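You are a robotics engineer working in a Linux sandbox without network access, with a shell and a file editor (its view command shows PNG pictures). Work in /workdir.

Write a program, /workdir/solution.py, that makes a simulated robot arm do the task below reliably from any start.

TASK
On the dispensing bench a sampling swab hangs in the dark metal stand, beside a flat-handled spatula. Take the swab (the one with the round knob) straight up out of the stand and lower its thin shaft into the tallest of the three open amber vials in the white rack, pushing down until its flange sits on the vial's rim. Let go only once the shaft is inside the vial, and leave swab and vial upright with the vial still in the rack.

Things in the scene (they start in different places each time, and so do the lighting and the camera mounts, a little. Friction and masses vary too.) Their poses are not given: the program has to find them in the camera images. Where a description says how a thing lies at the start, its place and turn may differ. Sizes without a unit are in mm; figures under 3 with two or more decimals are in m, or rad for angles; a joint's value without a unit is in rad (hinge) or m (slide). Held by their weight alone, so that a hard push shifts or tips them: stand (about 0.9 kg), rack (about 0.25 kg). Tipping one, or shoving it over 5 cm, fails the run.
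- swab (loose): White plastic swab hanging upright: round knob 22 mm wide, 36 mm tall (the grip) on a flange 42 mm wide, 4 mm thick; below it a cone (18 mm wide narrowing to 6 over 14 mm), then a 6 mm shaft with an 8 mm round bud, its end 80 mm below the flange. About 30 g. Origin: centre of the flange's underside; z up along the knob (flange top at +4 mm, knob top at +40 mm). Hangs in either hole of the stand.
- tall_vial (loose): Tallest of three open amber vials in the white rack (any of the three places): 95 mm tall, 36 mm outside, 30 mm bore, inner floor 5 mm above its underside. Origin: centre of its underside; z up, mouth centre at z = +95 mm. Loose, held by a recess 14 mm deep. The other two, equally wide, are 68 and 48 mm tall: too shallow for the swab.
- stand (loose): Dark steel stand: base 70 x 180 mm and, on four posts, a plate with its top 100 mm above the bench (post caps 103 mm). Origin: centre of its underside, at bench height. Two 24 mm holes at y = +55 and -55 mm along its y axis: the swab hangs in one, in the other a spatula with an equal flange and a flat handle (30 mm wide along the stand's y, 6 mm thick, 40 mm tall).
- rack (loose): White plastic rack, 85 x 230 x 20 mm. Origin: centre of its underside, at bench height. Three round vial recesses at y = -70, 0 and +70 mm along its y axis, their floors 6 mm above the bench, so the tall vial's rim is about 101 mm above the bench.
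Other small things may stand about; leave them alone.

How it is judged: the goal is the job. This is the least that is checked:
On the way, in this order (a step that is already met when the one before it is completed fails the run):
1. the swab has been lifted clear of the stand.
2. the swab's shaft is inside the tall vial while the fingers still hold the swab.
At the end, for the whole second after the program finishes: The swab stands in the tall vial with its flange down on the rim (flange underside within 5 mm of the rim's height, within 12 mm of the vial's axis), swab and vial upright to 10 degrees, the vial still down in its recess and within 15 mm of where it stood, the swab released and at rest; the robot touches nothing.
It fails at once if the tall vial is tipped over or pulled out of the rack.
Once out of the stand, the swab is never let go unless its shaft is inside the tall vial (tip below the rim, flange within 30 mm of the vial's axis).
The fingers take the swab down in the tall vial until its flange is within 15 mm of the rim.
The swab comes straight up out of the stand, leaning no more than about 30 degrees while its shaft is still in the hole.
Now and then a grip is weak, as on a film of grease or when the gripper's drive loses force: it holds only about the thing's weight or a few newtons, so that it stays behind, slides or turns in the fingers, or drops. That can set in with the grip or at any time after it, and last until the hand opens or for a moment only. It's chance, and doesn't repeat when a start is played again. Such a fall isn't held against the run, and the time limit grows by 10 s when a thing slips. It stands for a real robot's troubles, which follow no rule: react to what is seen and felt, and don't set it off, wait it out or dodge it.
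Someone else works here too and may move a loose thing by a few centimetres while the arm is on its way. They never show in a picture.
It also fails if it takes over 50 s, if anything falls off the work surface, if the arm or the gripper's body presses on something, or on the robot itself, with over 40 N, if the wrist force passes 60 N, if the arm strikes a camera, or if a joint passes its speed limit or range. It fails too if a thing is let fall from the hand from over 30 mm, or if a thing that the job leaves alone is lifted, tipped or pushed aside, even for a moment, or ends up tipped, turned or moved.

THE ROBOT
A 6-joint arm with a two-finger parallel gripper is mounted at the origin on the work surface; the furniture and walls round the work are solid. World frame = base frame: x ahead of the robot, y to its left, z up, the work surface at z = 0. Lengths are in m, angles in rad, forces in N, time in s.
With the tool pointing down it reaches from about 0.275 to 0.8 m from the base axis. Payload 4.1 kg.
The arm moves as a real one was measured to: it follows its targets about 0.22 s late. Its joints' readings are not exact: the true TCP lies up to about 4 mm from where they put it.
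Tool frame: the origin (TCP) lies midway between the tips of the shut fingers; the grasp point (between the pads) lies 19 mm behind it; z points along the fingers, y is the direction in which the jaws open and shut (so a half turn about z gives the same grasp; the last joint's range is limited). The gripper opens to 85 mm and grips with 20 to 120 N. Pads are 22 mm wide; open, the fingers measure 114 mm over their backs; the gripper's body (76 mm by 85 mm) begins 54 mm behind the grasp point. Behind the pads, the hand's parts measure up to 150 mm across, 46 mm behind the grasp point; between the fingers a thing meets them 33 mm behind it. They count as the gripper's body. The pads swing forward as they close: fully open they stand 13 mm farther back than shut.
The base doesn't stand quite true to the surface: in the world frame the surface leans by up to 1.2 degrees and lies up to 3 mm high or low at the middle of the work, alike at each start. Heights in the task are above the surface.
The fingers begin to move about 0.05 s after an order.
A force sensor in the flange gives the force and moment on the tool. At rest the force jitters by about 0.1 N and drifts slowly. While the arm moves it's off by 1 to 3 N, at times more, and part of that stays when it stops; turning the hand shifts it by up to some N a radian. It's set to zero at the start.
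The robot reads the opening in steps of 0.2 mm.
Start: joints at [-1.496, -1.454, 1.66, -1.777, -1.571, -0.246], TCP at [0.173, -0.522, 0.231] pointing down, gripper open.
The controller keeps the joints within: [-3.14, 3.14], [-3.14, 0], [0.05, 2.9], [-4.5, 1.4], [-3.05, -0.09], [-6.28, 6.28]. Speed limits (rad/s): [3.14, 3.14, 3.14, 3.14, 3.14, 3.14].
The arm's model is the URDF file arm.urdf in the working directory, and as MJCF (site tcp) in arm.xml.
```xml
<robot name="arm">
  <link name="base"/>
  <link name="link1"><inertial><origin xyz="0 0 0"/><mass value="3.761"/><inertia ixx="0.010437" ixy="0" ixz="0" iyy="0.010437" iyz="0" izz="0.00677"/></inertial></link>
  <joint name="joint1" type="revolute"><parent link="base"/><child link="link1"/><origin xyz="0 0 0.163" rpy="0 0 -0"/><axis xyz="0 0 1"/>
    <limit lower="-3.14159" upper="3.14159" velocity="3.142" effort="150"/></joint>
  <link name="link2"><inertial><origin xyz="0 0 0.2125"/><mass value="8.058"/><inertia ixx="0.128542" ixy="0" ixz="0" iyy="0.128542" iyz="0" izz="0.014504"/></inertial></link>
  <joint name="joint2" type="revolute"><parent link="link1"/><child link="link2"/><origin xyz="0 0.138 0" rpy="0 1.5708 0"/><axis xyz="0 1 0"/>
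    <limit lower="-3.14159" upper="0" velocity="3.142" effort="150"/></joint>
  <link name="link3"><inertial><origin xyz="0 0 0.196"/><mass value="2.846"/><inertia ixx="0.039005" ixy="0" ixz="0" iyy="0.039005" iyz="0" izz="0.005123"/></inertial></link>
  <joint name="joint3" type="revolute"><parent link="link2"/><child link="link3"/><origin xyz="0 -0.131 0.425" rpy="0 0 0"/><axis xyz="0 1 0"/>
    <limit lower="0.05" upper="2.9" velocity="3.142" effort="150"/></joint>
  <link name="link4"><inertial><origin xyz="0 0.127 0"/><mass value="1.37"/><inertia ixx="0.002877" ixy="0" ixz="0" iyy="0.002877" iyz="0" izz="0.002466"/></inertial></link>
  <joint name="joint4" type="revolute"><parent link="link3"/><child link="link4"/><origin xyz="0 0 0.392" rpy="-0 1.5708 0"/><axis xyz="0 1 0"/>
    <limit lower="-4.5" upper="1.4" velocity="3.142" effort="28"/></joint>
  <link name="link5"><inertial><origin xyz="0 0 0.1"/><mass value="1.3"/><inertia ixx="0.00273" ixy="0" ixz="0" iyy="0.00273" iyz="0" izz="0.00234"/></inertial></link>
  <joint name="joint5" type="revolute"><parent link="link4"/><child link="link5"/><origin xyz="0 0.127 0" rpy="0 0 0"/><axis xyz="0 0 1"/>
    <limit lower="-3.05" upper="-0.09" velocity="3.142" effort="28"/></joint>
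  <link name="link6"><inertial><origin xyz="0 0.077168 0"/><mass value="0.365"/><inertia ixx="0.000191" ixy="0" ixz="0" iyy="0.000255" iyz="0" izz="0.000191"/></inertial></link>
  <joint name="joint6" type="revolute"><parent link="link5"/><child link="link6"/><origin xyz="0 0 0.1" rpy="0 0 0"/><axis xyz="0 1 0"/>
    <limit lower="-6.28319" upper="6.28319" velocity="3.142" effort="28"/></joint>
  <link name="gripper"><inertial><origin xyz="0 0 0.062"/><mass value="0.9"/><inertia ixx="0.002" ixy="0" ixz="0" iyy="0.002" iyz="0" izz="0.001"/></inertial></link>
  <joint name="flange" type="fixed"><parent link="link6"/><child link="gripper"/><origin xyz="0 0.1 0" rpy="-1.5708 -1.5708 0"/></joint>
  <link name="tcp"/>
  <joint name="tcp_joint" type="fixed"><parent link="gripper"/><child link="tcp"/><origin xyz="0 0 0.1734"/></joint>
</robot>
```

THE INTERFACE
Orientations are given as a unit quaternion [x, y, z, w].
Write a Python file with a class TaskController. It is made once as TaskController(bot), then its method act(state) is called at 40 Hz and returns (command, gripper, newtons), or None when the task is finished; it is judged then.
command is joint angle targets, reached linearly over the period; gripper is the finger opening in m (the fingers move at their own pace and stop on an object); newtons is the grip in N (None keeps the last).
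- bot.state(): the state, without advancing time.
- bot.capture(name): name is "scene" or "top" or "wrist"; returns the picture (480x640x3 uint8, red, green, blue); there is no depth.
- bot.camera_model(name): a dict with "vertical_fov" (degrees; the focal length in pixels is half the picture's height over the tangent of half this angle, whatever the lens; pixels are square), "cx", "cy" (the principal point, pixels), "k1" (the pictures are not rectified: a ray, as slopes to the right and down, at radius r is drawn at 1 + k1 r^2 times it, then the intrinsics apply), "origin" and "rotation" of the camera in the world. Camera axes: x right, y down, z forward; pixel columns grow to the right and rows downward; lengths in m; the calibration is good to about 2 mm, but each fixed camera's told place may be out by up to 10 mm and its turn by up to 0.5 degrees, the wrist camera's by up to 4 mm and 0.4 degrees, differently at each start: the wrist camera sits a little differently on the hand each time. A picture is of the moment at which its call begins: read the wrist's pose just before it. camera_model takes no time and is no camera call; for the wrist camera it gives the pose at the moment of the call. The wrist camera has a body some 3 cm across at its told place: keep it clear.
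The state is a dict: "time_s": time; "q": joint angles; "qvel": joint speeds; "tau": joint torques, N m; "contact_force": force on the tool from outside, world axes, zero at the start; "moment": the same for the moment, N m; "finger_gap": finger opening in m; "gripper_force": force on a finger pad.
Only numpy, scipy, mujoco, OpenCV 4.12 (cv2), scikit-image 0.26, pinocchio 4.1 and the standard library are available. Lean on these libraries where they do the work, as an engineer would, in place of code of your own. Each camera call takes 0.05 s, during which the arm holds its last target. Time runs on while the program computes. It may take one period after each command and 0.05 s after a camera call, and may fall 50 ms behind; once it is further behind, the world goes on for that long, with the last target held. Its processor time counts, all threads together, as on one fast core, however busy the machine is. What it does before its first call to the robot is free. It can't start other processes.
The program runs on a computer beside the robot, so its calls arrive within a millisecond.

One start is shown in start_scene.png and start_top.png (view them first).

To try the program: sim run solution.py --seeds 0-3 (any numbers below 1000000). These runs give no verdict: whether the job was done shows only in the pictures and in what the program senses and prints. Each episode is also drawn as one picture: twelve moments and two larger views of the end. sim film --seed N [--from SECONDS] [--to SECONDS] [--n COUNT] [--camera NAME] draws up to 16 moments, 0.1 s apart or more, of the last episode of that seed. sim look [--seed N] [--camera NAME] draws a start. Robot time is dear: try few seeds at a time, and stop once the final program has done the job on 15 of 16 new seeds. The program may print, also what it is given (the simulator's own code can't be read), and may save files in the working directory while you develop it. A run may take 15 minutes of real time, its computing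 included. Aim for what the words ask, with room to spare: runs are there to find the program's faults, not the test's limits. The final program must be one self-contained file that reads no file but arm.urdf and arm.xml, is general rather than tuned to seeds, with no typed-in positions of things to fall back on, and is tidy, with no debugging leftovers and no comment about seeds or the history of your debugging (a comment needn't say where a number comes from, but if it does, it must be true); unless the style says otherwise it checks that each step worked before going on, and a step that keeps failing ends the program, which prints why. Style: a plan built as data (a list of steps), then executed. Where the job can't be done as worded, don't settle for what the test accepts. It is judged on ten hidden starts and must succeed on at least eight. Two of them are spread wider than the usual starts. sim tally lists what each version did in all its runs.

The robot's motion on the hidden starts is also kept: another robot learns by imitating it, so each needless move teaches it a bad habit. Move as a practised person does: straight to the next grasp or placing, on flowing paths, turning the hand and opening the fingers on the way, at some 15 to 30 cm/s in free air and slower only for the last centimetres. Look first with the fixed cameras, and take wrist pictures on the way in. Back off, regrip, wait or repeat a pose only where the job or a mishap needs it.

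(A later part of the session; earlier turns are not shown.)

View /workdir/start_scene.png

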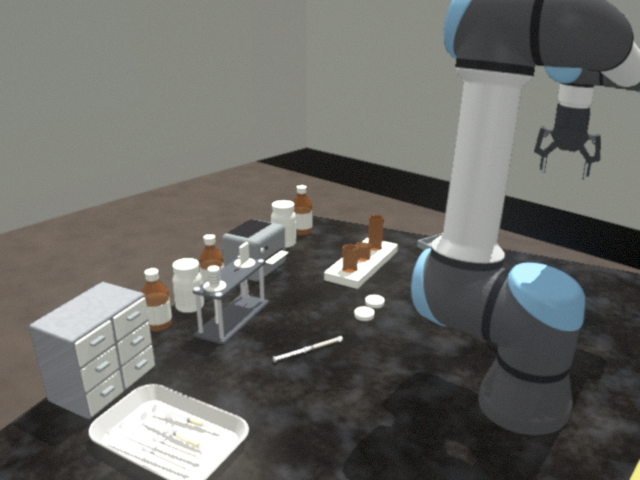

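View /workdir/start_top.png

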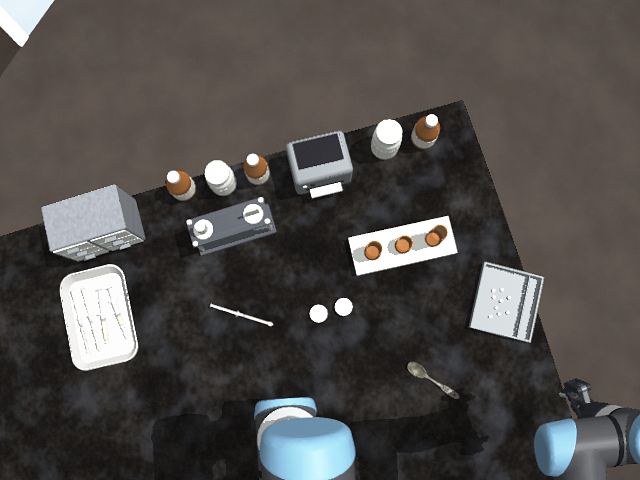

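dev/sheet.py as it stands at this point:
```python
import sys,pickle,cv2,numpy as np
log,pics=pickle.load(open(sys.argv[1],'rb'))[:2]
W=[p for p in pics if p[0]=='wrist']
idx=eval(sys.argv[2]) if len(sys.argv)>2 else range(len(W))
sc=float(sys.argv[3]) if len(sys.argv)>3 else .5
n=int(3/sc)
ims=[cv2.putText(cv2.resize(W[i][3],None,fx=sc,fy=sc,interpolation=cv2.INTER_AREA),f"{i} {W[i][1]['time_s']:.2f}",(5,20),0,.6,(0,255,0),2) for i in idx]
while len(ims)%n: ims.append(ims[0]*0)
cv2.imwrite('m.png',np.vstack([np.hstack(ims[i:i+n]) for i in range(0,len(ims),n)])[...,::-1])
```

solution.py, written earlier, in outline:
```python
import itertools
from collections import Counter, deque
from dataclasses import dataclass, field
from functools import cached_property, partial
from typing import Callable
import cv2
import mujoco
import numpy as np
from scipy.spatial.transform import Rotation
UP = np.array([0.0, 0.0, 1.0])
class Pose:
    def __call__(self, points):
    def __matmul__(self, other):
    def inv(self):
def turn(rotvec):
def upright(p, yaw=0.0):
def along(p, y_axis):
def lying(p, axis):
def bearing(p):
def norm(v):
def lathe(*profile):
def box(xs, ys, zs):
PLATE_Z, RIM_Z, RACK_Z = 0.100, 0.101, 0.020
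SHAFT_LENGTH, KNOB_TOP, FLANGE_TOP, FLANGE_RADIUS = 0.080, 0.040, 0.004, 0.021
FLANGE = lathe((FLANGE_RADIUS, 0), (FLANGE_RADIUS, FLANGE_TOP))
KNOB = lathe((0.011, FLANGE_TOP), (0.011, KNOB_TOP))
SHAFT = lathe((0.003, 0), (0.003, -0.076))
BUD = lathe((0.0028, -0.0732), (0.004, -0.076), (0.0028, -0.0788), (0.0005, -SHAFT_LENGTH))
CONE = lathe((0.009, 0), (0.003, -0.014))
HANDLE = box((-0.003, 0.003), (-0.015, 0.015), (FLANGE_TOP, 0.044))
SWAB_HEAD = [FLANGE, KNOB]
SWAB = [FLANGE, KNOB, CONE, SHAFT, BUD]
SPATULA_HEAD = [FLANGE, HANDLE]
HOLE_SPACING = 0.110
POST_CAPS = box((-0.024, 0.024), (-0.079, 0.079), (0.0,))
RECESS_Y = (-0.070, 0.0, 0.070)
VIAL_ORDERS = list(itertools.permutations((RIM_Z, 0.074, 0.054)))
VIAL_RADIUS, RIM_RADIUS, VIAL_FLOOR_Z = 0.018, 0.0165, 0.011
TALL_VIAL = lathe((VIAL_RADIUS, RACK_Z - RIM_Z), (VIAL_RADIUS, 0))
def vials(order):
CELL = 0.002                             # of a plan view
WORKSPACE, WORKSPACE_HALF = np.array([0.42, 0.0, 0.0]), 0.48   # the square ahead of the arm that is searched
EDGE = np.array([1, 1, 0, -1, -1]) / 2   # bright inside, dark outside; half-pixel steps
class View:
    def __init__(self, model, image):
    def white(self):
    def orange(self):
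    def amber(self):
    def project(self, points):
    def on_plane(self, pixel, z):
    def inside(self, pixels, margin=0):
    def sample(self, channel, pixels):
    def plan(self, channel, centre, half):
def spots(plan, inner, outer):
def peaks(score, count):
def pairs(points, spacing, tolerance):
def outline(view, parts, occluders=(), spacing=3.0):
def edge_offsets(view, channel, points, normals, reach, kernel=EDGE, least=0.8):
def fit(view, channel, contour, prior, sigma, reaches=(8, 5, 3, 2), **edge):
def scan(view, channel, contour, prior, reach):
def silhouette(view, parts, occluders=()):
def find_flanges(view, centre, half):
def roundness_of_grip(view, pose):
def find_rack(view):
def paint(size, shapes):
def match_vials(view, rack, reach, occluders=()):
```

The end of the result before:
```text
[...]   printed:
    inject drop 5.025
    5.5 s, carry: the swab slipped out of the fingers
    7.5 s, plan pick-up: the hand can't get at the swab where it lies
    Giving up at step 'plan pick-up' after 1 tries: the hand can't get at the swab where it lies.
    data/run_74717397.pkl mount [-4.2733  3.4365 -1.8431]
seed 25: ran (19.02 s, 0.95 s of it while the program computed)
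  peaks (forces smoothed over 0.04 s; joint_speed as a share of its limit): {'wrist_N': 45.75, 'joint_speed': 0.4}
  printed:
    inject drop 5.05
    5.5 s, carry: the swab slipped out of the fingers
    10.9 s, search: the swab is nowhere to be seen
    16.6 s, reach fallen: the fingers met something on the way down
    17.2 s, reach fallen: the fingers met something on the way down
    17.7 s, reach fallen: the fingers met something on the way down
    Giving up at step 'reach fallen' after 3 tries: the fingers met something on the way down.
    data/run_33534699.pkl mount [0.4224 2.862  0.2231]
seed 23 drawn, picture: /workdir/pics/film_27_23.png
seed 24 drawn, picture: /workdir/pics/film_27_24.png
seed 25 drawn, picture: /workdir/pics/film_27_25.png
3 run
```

```bash
cd /workdir; python3 dev/rep.py data/run_85266355.pkl 6.2 7.0; python3 dev/sheet.py data/run_85266355.pkl "range(len(W)-12,len(W))" .75
```

View /workdir/m.png

View /workdir/p.png

```text
2 0.10 [ 173.4 -521.9  231.3] swab [532. 170. 100.] mouth [ 534.3 -111.8  101. ] - held [ 0.  0. 14.] [0. 0. 0.] - 321ms kv0.0 5
3 2.33 [430.3 -29.7 230.3] swab [532. 170. 100.] mouth [ 534.3 -111.8  101. ] - held [ 0.  0. 14.] [0. 0. 0.] - 12ms kv0.0 5
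4 2.58 [461.8  31.1 230.4] swab [523.4 161.  100. ] mouth [ 534.3 -111.8  101. ] - held [ 0.  0. 14.] [0. 0. 0.] - 57ms kv0.0 5
5 2.83 [492.6  92.6 228.9] swab [523.7 161.4 100. ] mouth [ 534.3 -111.8  101. ] - held [ 0.  0. 14.] [0. 0. 0.] - 54ms kv0.0 5
6 3.08 [514.  138.9 203.3] swab [523.7 162.  100. ] mouth [ 534.3 -111.8  101. ] - held [ 0.  0. 14.] [0. 0. 0.] - 36ms kv0.0 5
7 3.33 [522.7 159.  170.9] swab [521.6 162.   90.7] mouth [ 534.3 -111.8  101. ] T held [ 0.  0. 14.] [0. 0. 0.] - 51ms kv0.0 5
8 3.58 [522.8 162.  147. ] swab [521.7 162.2  92.1] mouth [ 534.3 -111.8  101. ] T held [ 0.  0. 14.] [0. 0. 0.] - 55ms kv0.0 5
9 4.35 [521.9 162.1 106.5] swab [521.7 162.2  92.1] mouth [ 534.3 -111.8  101. ] - held [1.9 0.5 5. ] [-0.  -8.2 -0. ] H 113ms kv0.0 5
10 4.60 [521.6 162.1 116.9] swab [521.7 162.2  92.1] mouth [ 534.3 -111.8  101. ] - held [2.5 0.5 5.1] [-0.1 -7.5 -0. ] H 32ms kv0.0 5
11 4.85 [522.3 162.2 162.2] swab [521.7 162.2  92.1] mouth [ 534.3 -111.8  101. ] - held [1.1 0.4 6.6] [-0.2 -7.8 -0. ] H 33ms kv0.0 5
12 5.10 [522.6 161.4 211.8] swab [521.7 162.2  92.1] mouth [ 534.3 -111.8  101. ] - held [1.  0.3 6.8] [-0.2 -7.8 -0. ] H 41ms kv0.0 5
13 5.35 [523.5 134.7 246.7] swab [521.7 162.2  92.1] mouth [ 534.3 -111.8  101. ] - held [1.  0.4 6.7] [-0.3 -7.9 -0. ] H 36ms kv0.0 5
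14 5.60 [526.4  70.1 256.2] swab [521.7 162.2  92.1] mouth [ 528.3 -123.6  101. ] - held [0.9 0.5 7. ] [-0.3 -7.7 -0. ] H 83ms kv0.0 5
15 5.85 [528.1   0.3 256.4] swab [521.7 162.2  92.1] mouth [ 528.4 -122.2  101. ] - held [1.1 0.6 6.2] [-0.5 -8.4 -0. ] H 111ms kv0.0 5
16 6.10 [527.8 -65.8 254.8] swab [521.7 162.2  92.1] mouth [ 527.7 -122.7  101. ] - held [1.2 0.5 6.1] [-0.3 -8.4 -0. ] H 83ms kv0.0 5
17 6.35 [ 526.9 -107.1  231.6] swab [521.7 162.2  92.1] mouth [ 527.1 -121.1  101.4] T held [1.4 0.4 5.7] [-0.5 -8.4 -0. ] H 102ms kv0.0 5
18 6.60 [ 525.7 -120.2  201.9] swab [521.7 162.2  92.1] mouth [ 527.1 -121.1  101.4] - held [1.2 0.5 5.9] [-0.3 -8.7 -0. ] H 73ms kv0.0 5
19 6.85 [ 525.  -120.3  182.9] swab [521.7 162.2  92.1] mouth [ 529.6 -121.9  102.2] T held [1.3 0.4 5.5] [-0.2 -8.9 -0. ] H 108ms kv0.0 5
20 7.10 [ 526.9 -120.8  192.8] swab [521.7 162.2  92.1] mouth [ 529.6 -121.9  102.2] - held [1.4 0.4 5.3] [-0.2 -9.1 -0. ] H 77ms kv0.0 5
21 7.35 [ 527.9 -121.2  186.6] swab [521.7 162.2  92.1] mouth [ 525.9 -123.5  101. ] - held [4.4 0.3 1.6] [-0.1 -8.1  0. ] H 110ms kv0.0 5
22 7.60 [ 524.5 -121.7  197.8] swab [521.7 162.2  92.1] mouth [ 527.3 -120.7  101.9] T held [4.6 0.3 1.2] [ 0.1 -8.2  0. ] H 109ms kv0.0 5
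23 7.85 [ 522.6 -120.7  185. ] swab [521.7 162.2  92.1] mouth [ 527.3 -120.7  101.9] - held [4.6 0.3 1. ] [ 0.2 -8.4  0. ] H 81ms kv0.0 5
24 8.10 [ 522.9 -119.6  158.1] swab [521.7 162.2  92.1] mouth [ 527.3 -120.7  101.9] - held [ 5.9  1.  17.7] [-0.1 -8.8 -0. ] H 193ms kv0.0 5
25 8.35 [ 522.8 -119.4  144.5] swab [521.7 162.2  92.1] mouth [ 527.3 -120.7  101.9] - held [ 5.9  1.  17.7] [-0.1 -8.8 -0. ] - 183ms kv0.0 5
6.225 [527.4 -90.7 244.9] [-1.  -0.1 -0.7] 20.2 68.3
6.250 [527.3 -94.5 242.6] [-1.6  0.5  0.2] 20.2 68.3
6.275 [527.2 -98.  240.2] [-1.2  0.3  0.7] 20.2 68.3
6.300 [ 527.1 -101.3  237.5] [-1.1  0.7  0.1] 20.2 68.3
6.325 [ 527.  -104.3  234.6] [-1.2  0.5 -0.1] 20.2 68.3
6.350 [ 526.9 -107.1  231.6] [-0.5  0.5 -0.2] 20.2 68.3
6.425 [ 526.5 -113.8  222.5] [-0.9  1.2 -0.6] 20.2 68.4
6.450 [ 526.4 -115.6  219.6] [-0.7  0.3 -0.4] 20.2 68.4
6.475 [ 526.3 -117.1  216.9] [-0.2 -0.  -0.2] 20.2 68.4
6.500 [ 526.2 -118.2  214.3] [-0.4  0.2  1.2] 20.2 68.4
6.525 [ 526.1 -119.1  211.4] [-0.1 -0.   0.9] 20.2 68.4
6.550 [ 526.  -119.6  208.3] [ 0.2 -0.1  0.1] 20.2 68.4
6.575 [ 525.8 -120.   205.1] [-0.5  1.1 -0.2] 20.2 68.4
6.600 [ 525.7 -120.2  201.9] [-0.2  1.   0.7] 20.2 68.4
6.675 [ 525.6 -120.5  192.2] [-0.9  0.3  0.4] 20.2 68.4
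6.700 [ 525.6 -120.5  189.1] [ 1.4  0.  14.1] 20.2 70.0
6.725 [ 525.6 -120.6  186.5] [0.5 0.6 0. ] 20.2 68.6
6.750 [ 525.5 -120.5  183.7] [-0.7  0.5  0.4] 20.2 68.6
6.775 [ 525.3 -120.4  181.6] [-0.9  0.6 -3.6] 20.2 68.6
6.800 [ 525.1 -120.3  180.8] [-1.1  0.5 -2.9] 20.2 68.5
6.825 [ 525.  -120.3  181.4] [-0.8  0.8 -2.3] 20.2 68.5
6.850 [ 525.  -120.3  182.9] [-0.5  0.7 -1.3] 20.2 68.5
6.925 [ 525.4 -120.4  189.4] [-0.5  1.  -0.8] 20.2 68.5
6.950 [ 525.4 -120.4  191.4] [-0.8  0.8 -0.5] 20.2 68.5
6.975 [ 525.5 -120.4  193.1] [-1.   1.1 -0.1] 20.2 68.5
```

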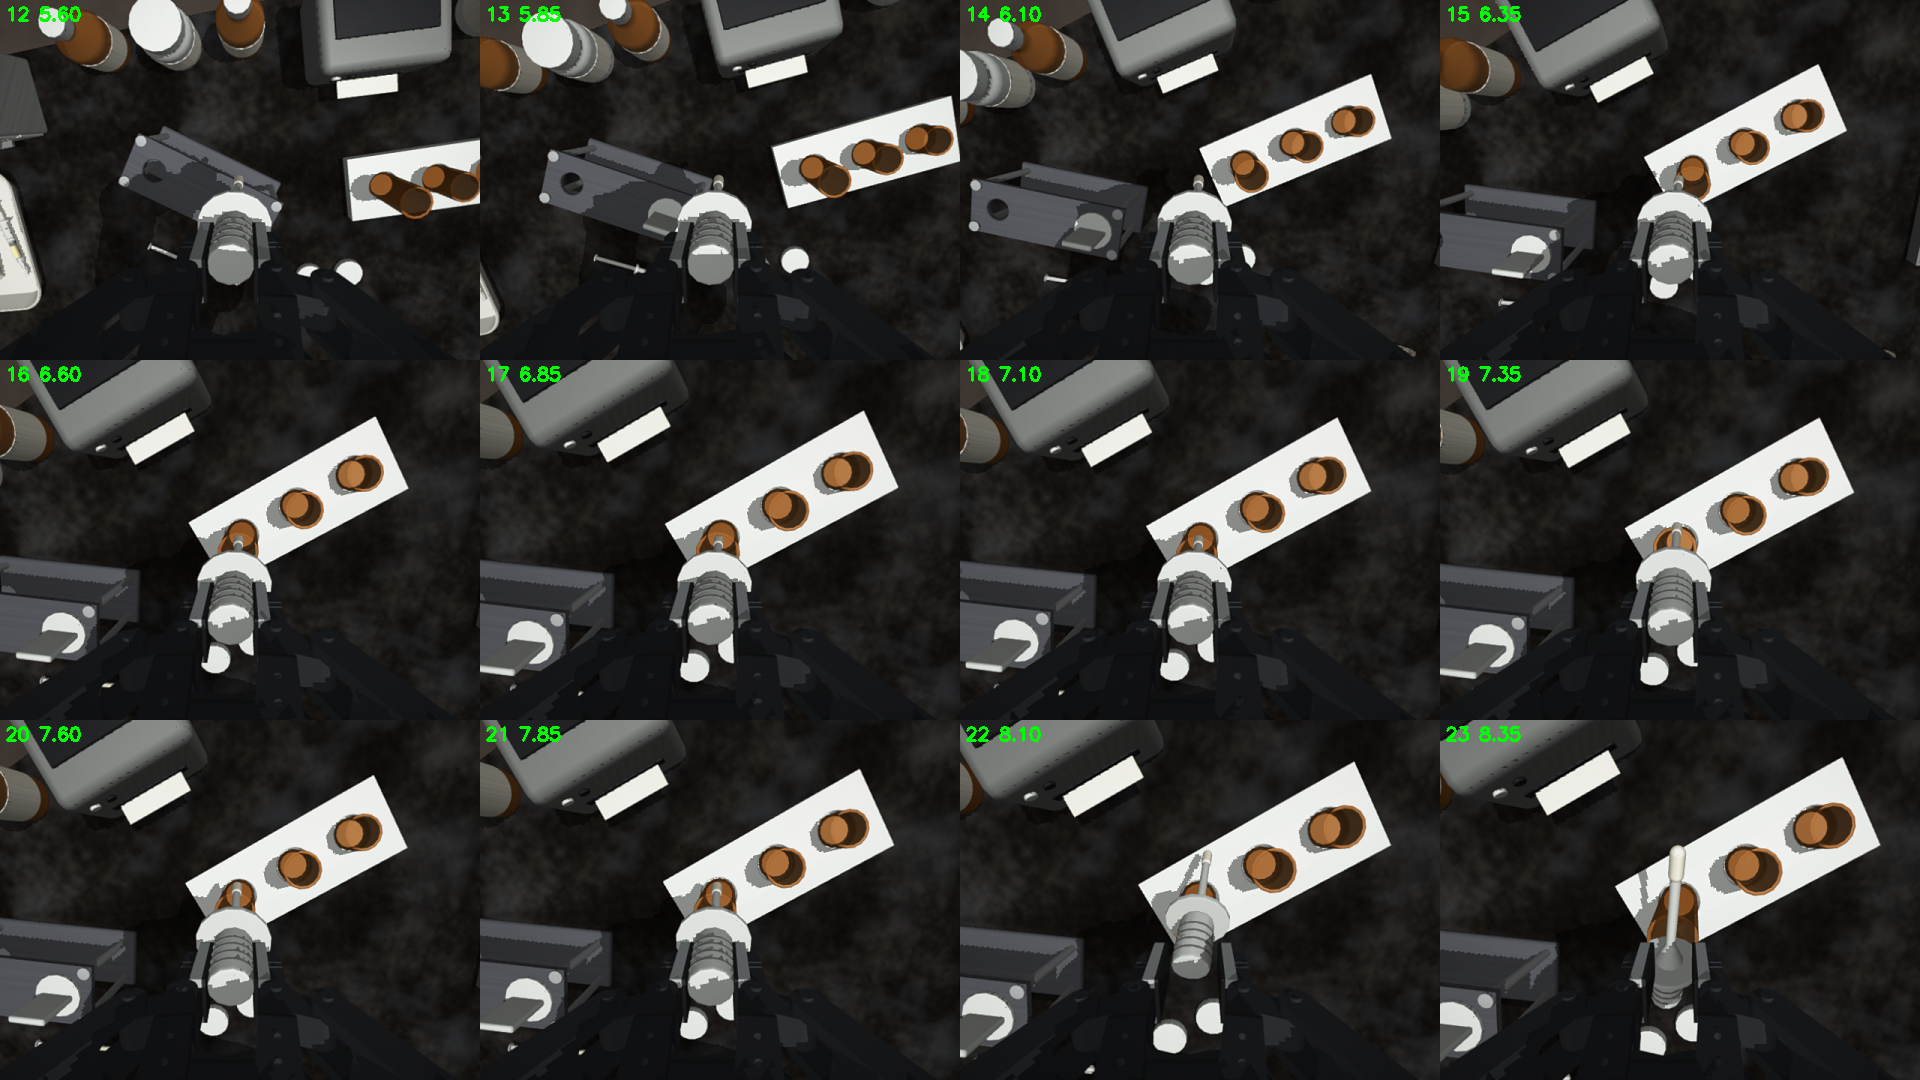

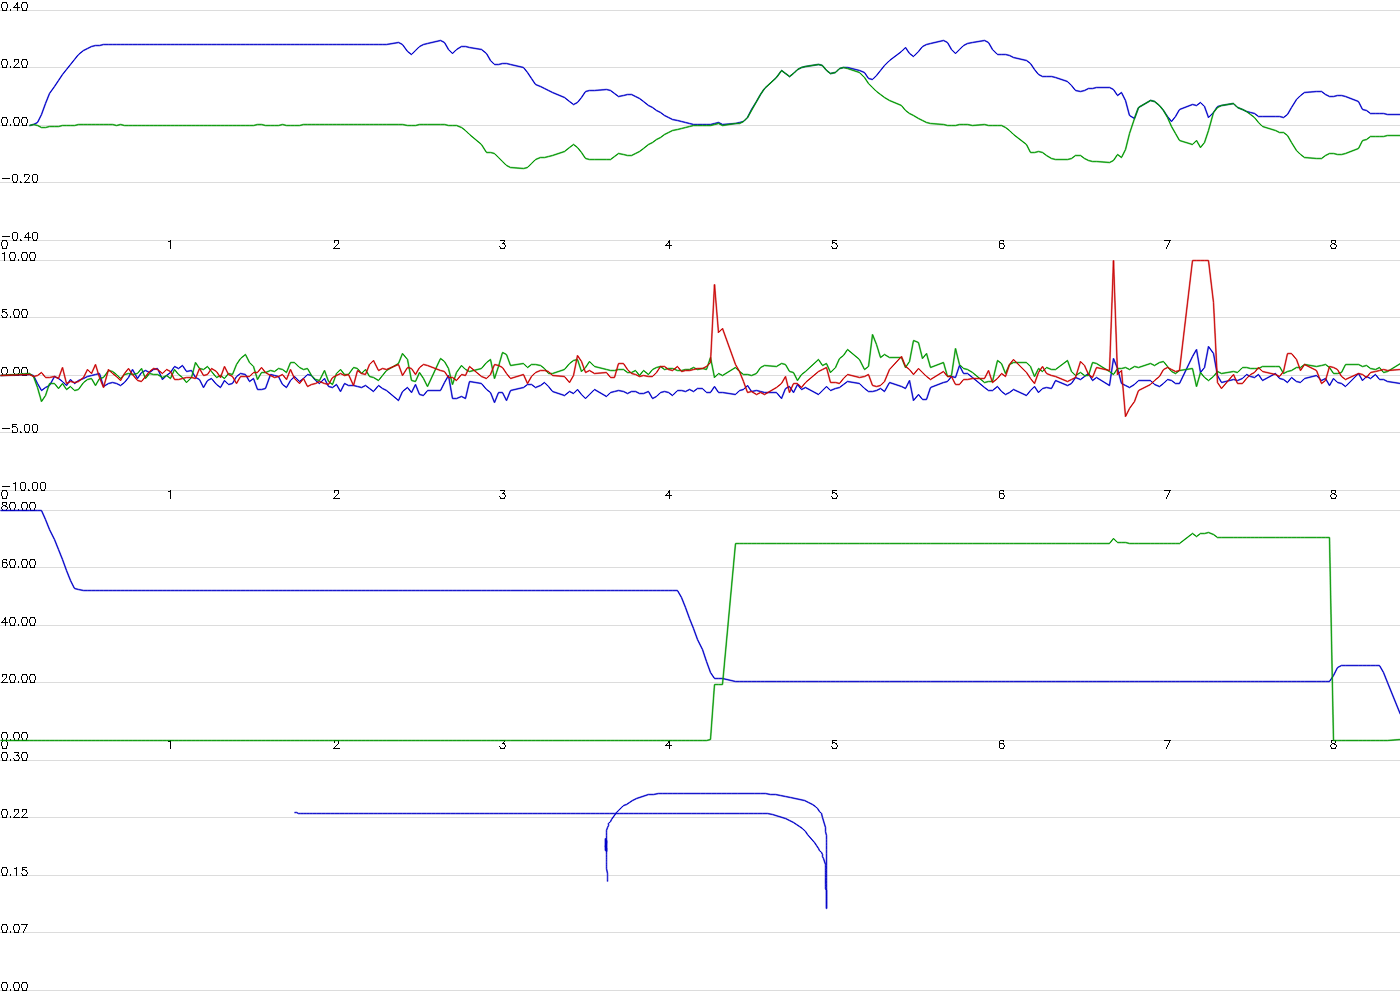

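```bash
cd /workdir; cat > dev/ov.py <<'E'
import sys;sys.path.insert(0,'.')
from solution import *
import pickle
np.set_printoptions(precision=1,suppress=True,linewidth=250)
out=[]
for f,ids in (('85266355',(9,10,11,14,18)),('3471728',(9,12,14,36,42))):
    log,pics,notes=pickle.load(open(f'data/run_{f}.pkl','rb'));C=TaskController(None);row=[]
    for n in notes:
        if n['i'] not in ids: continue
        _,st,m,im=pics[n['i']];v=View(m,im);C.sense(st);T=C.tool;v.pose.p+=T.R@n['mount']
        c=silhouette(v,SWAB,C.finger_shapes());h0=TOP_GRASP.inv() if n['i']<30 else Pose(n['hp'],n['hR'])
        p,s=fit(v,v.white,c,T@h0,(.002,.001,.004,.01,.03,0));p2,s2=fit(v,v.white,c,T@Pose(n['hp'],n['hR']),(.002,.001,.004,.01,.03,0))
        h=T.inv()@p;print(f,n['i'],h.p*1e3,np.degrees(Rotation.from_matrix(h.R@FLIP).as_rotvec()),round(s,2),'logged',round(s2,2))
        x0,y0,k=265,(215 if n['i']<30 else 60),3.4 if n['i']<30 else 1.85
        if n['i']>30:x0=210
        o=cv2.warpAffine(im,np.array([[k,0,-x0*k],[0,k,-y0*k]],float),(380,700),flags=cv2.INTER_CUBIC)
        for P,col in ((p2,(255,0,0)),(p,(0,255,0))):
            for u in v.project(c(P)[0]): cv2.circle(o,tuple(((u-[x0,y0])*k).round().astype(int)),1,col,-1)
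        row.append(o)
    out.append(np.hstack(row))
cv2.imwrite('m.png',np.vstack(out)[...,::-1])
E
python3 dev/ov.py
```

View /workdir/m.png

```text
85266355 9 [ 0.   0.3 13.3] [-0.1 -0.3 -0. ] 0.57 logged 0.77
85266355 10 [ 0.4  0.3 13.3] [-0.4 -0.2  0. ] 0.82 logged 0.89
85266355 11 [-0.9  0.2 16. ] [-0.6  1.4  0. ] 0.76 logged 0.9
85266355 14 [-1.   0.4 14.1] [-0.7 -1.4  0. ] 0.89 logged 0.92
85266355 18 [ 0.   0.5 14.8] [-0.6  1.2 -0. ] 0.69 logged 0.85
3471728 9 [ 0.9  0.3 11.3] [-0.1  0.8  0. ] 0.6 logged 0.6
3471728 12 [ 0.2  0.2 14.2] [-0.5  1.1  0. ] 0.79 logged 0.79
3471728 14 [ 0.2  0.2 14.2] [-0.5  1.2 -0. ] 0.93 logged 0.93
3471728 36 [17.2  0.1  6. ] [-0.1 60.2  0.1] 0.92 logged 0.92
3471728 42 [17.3  0.1  5.3] [-0.2 60.1  0.1] 0.81 logged 0.81
```

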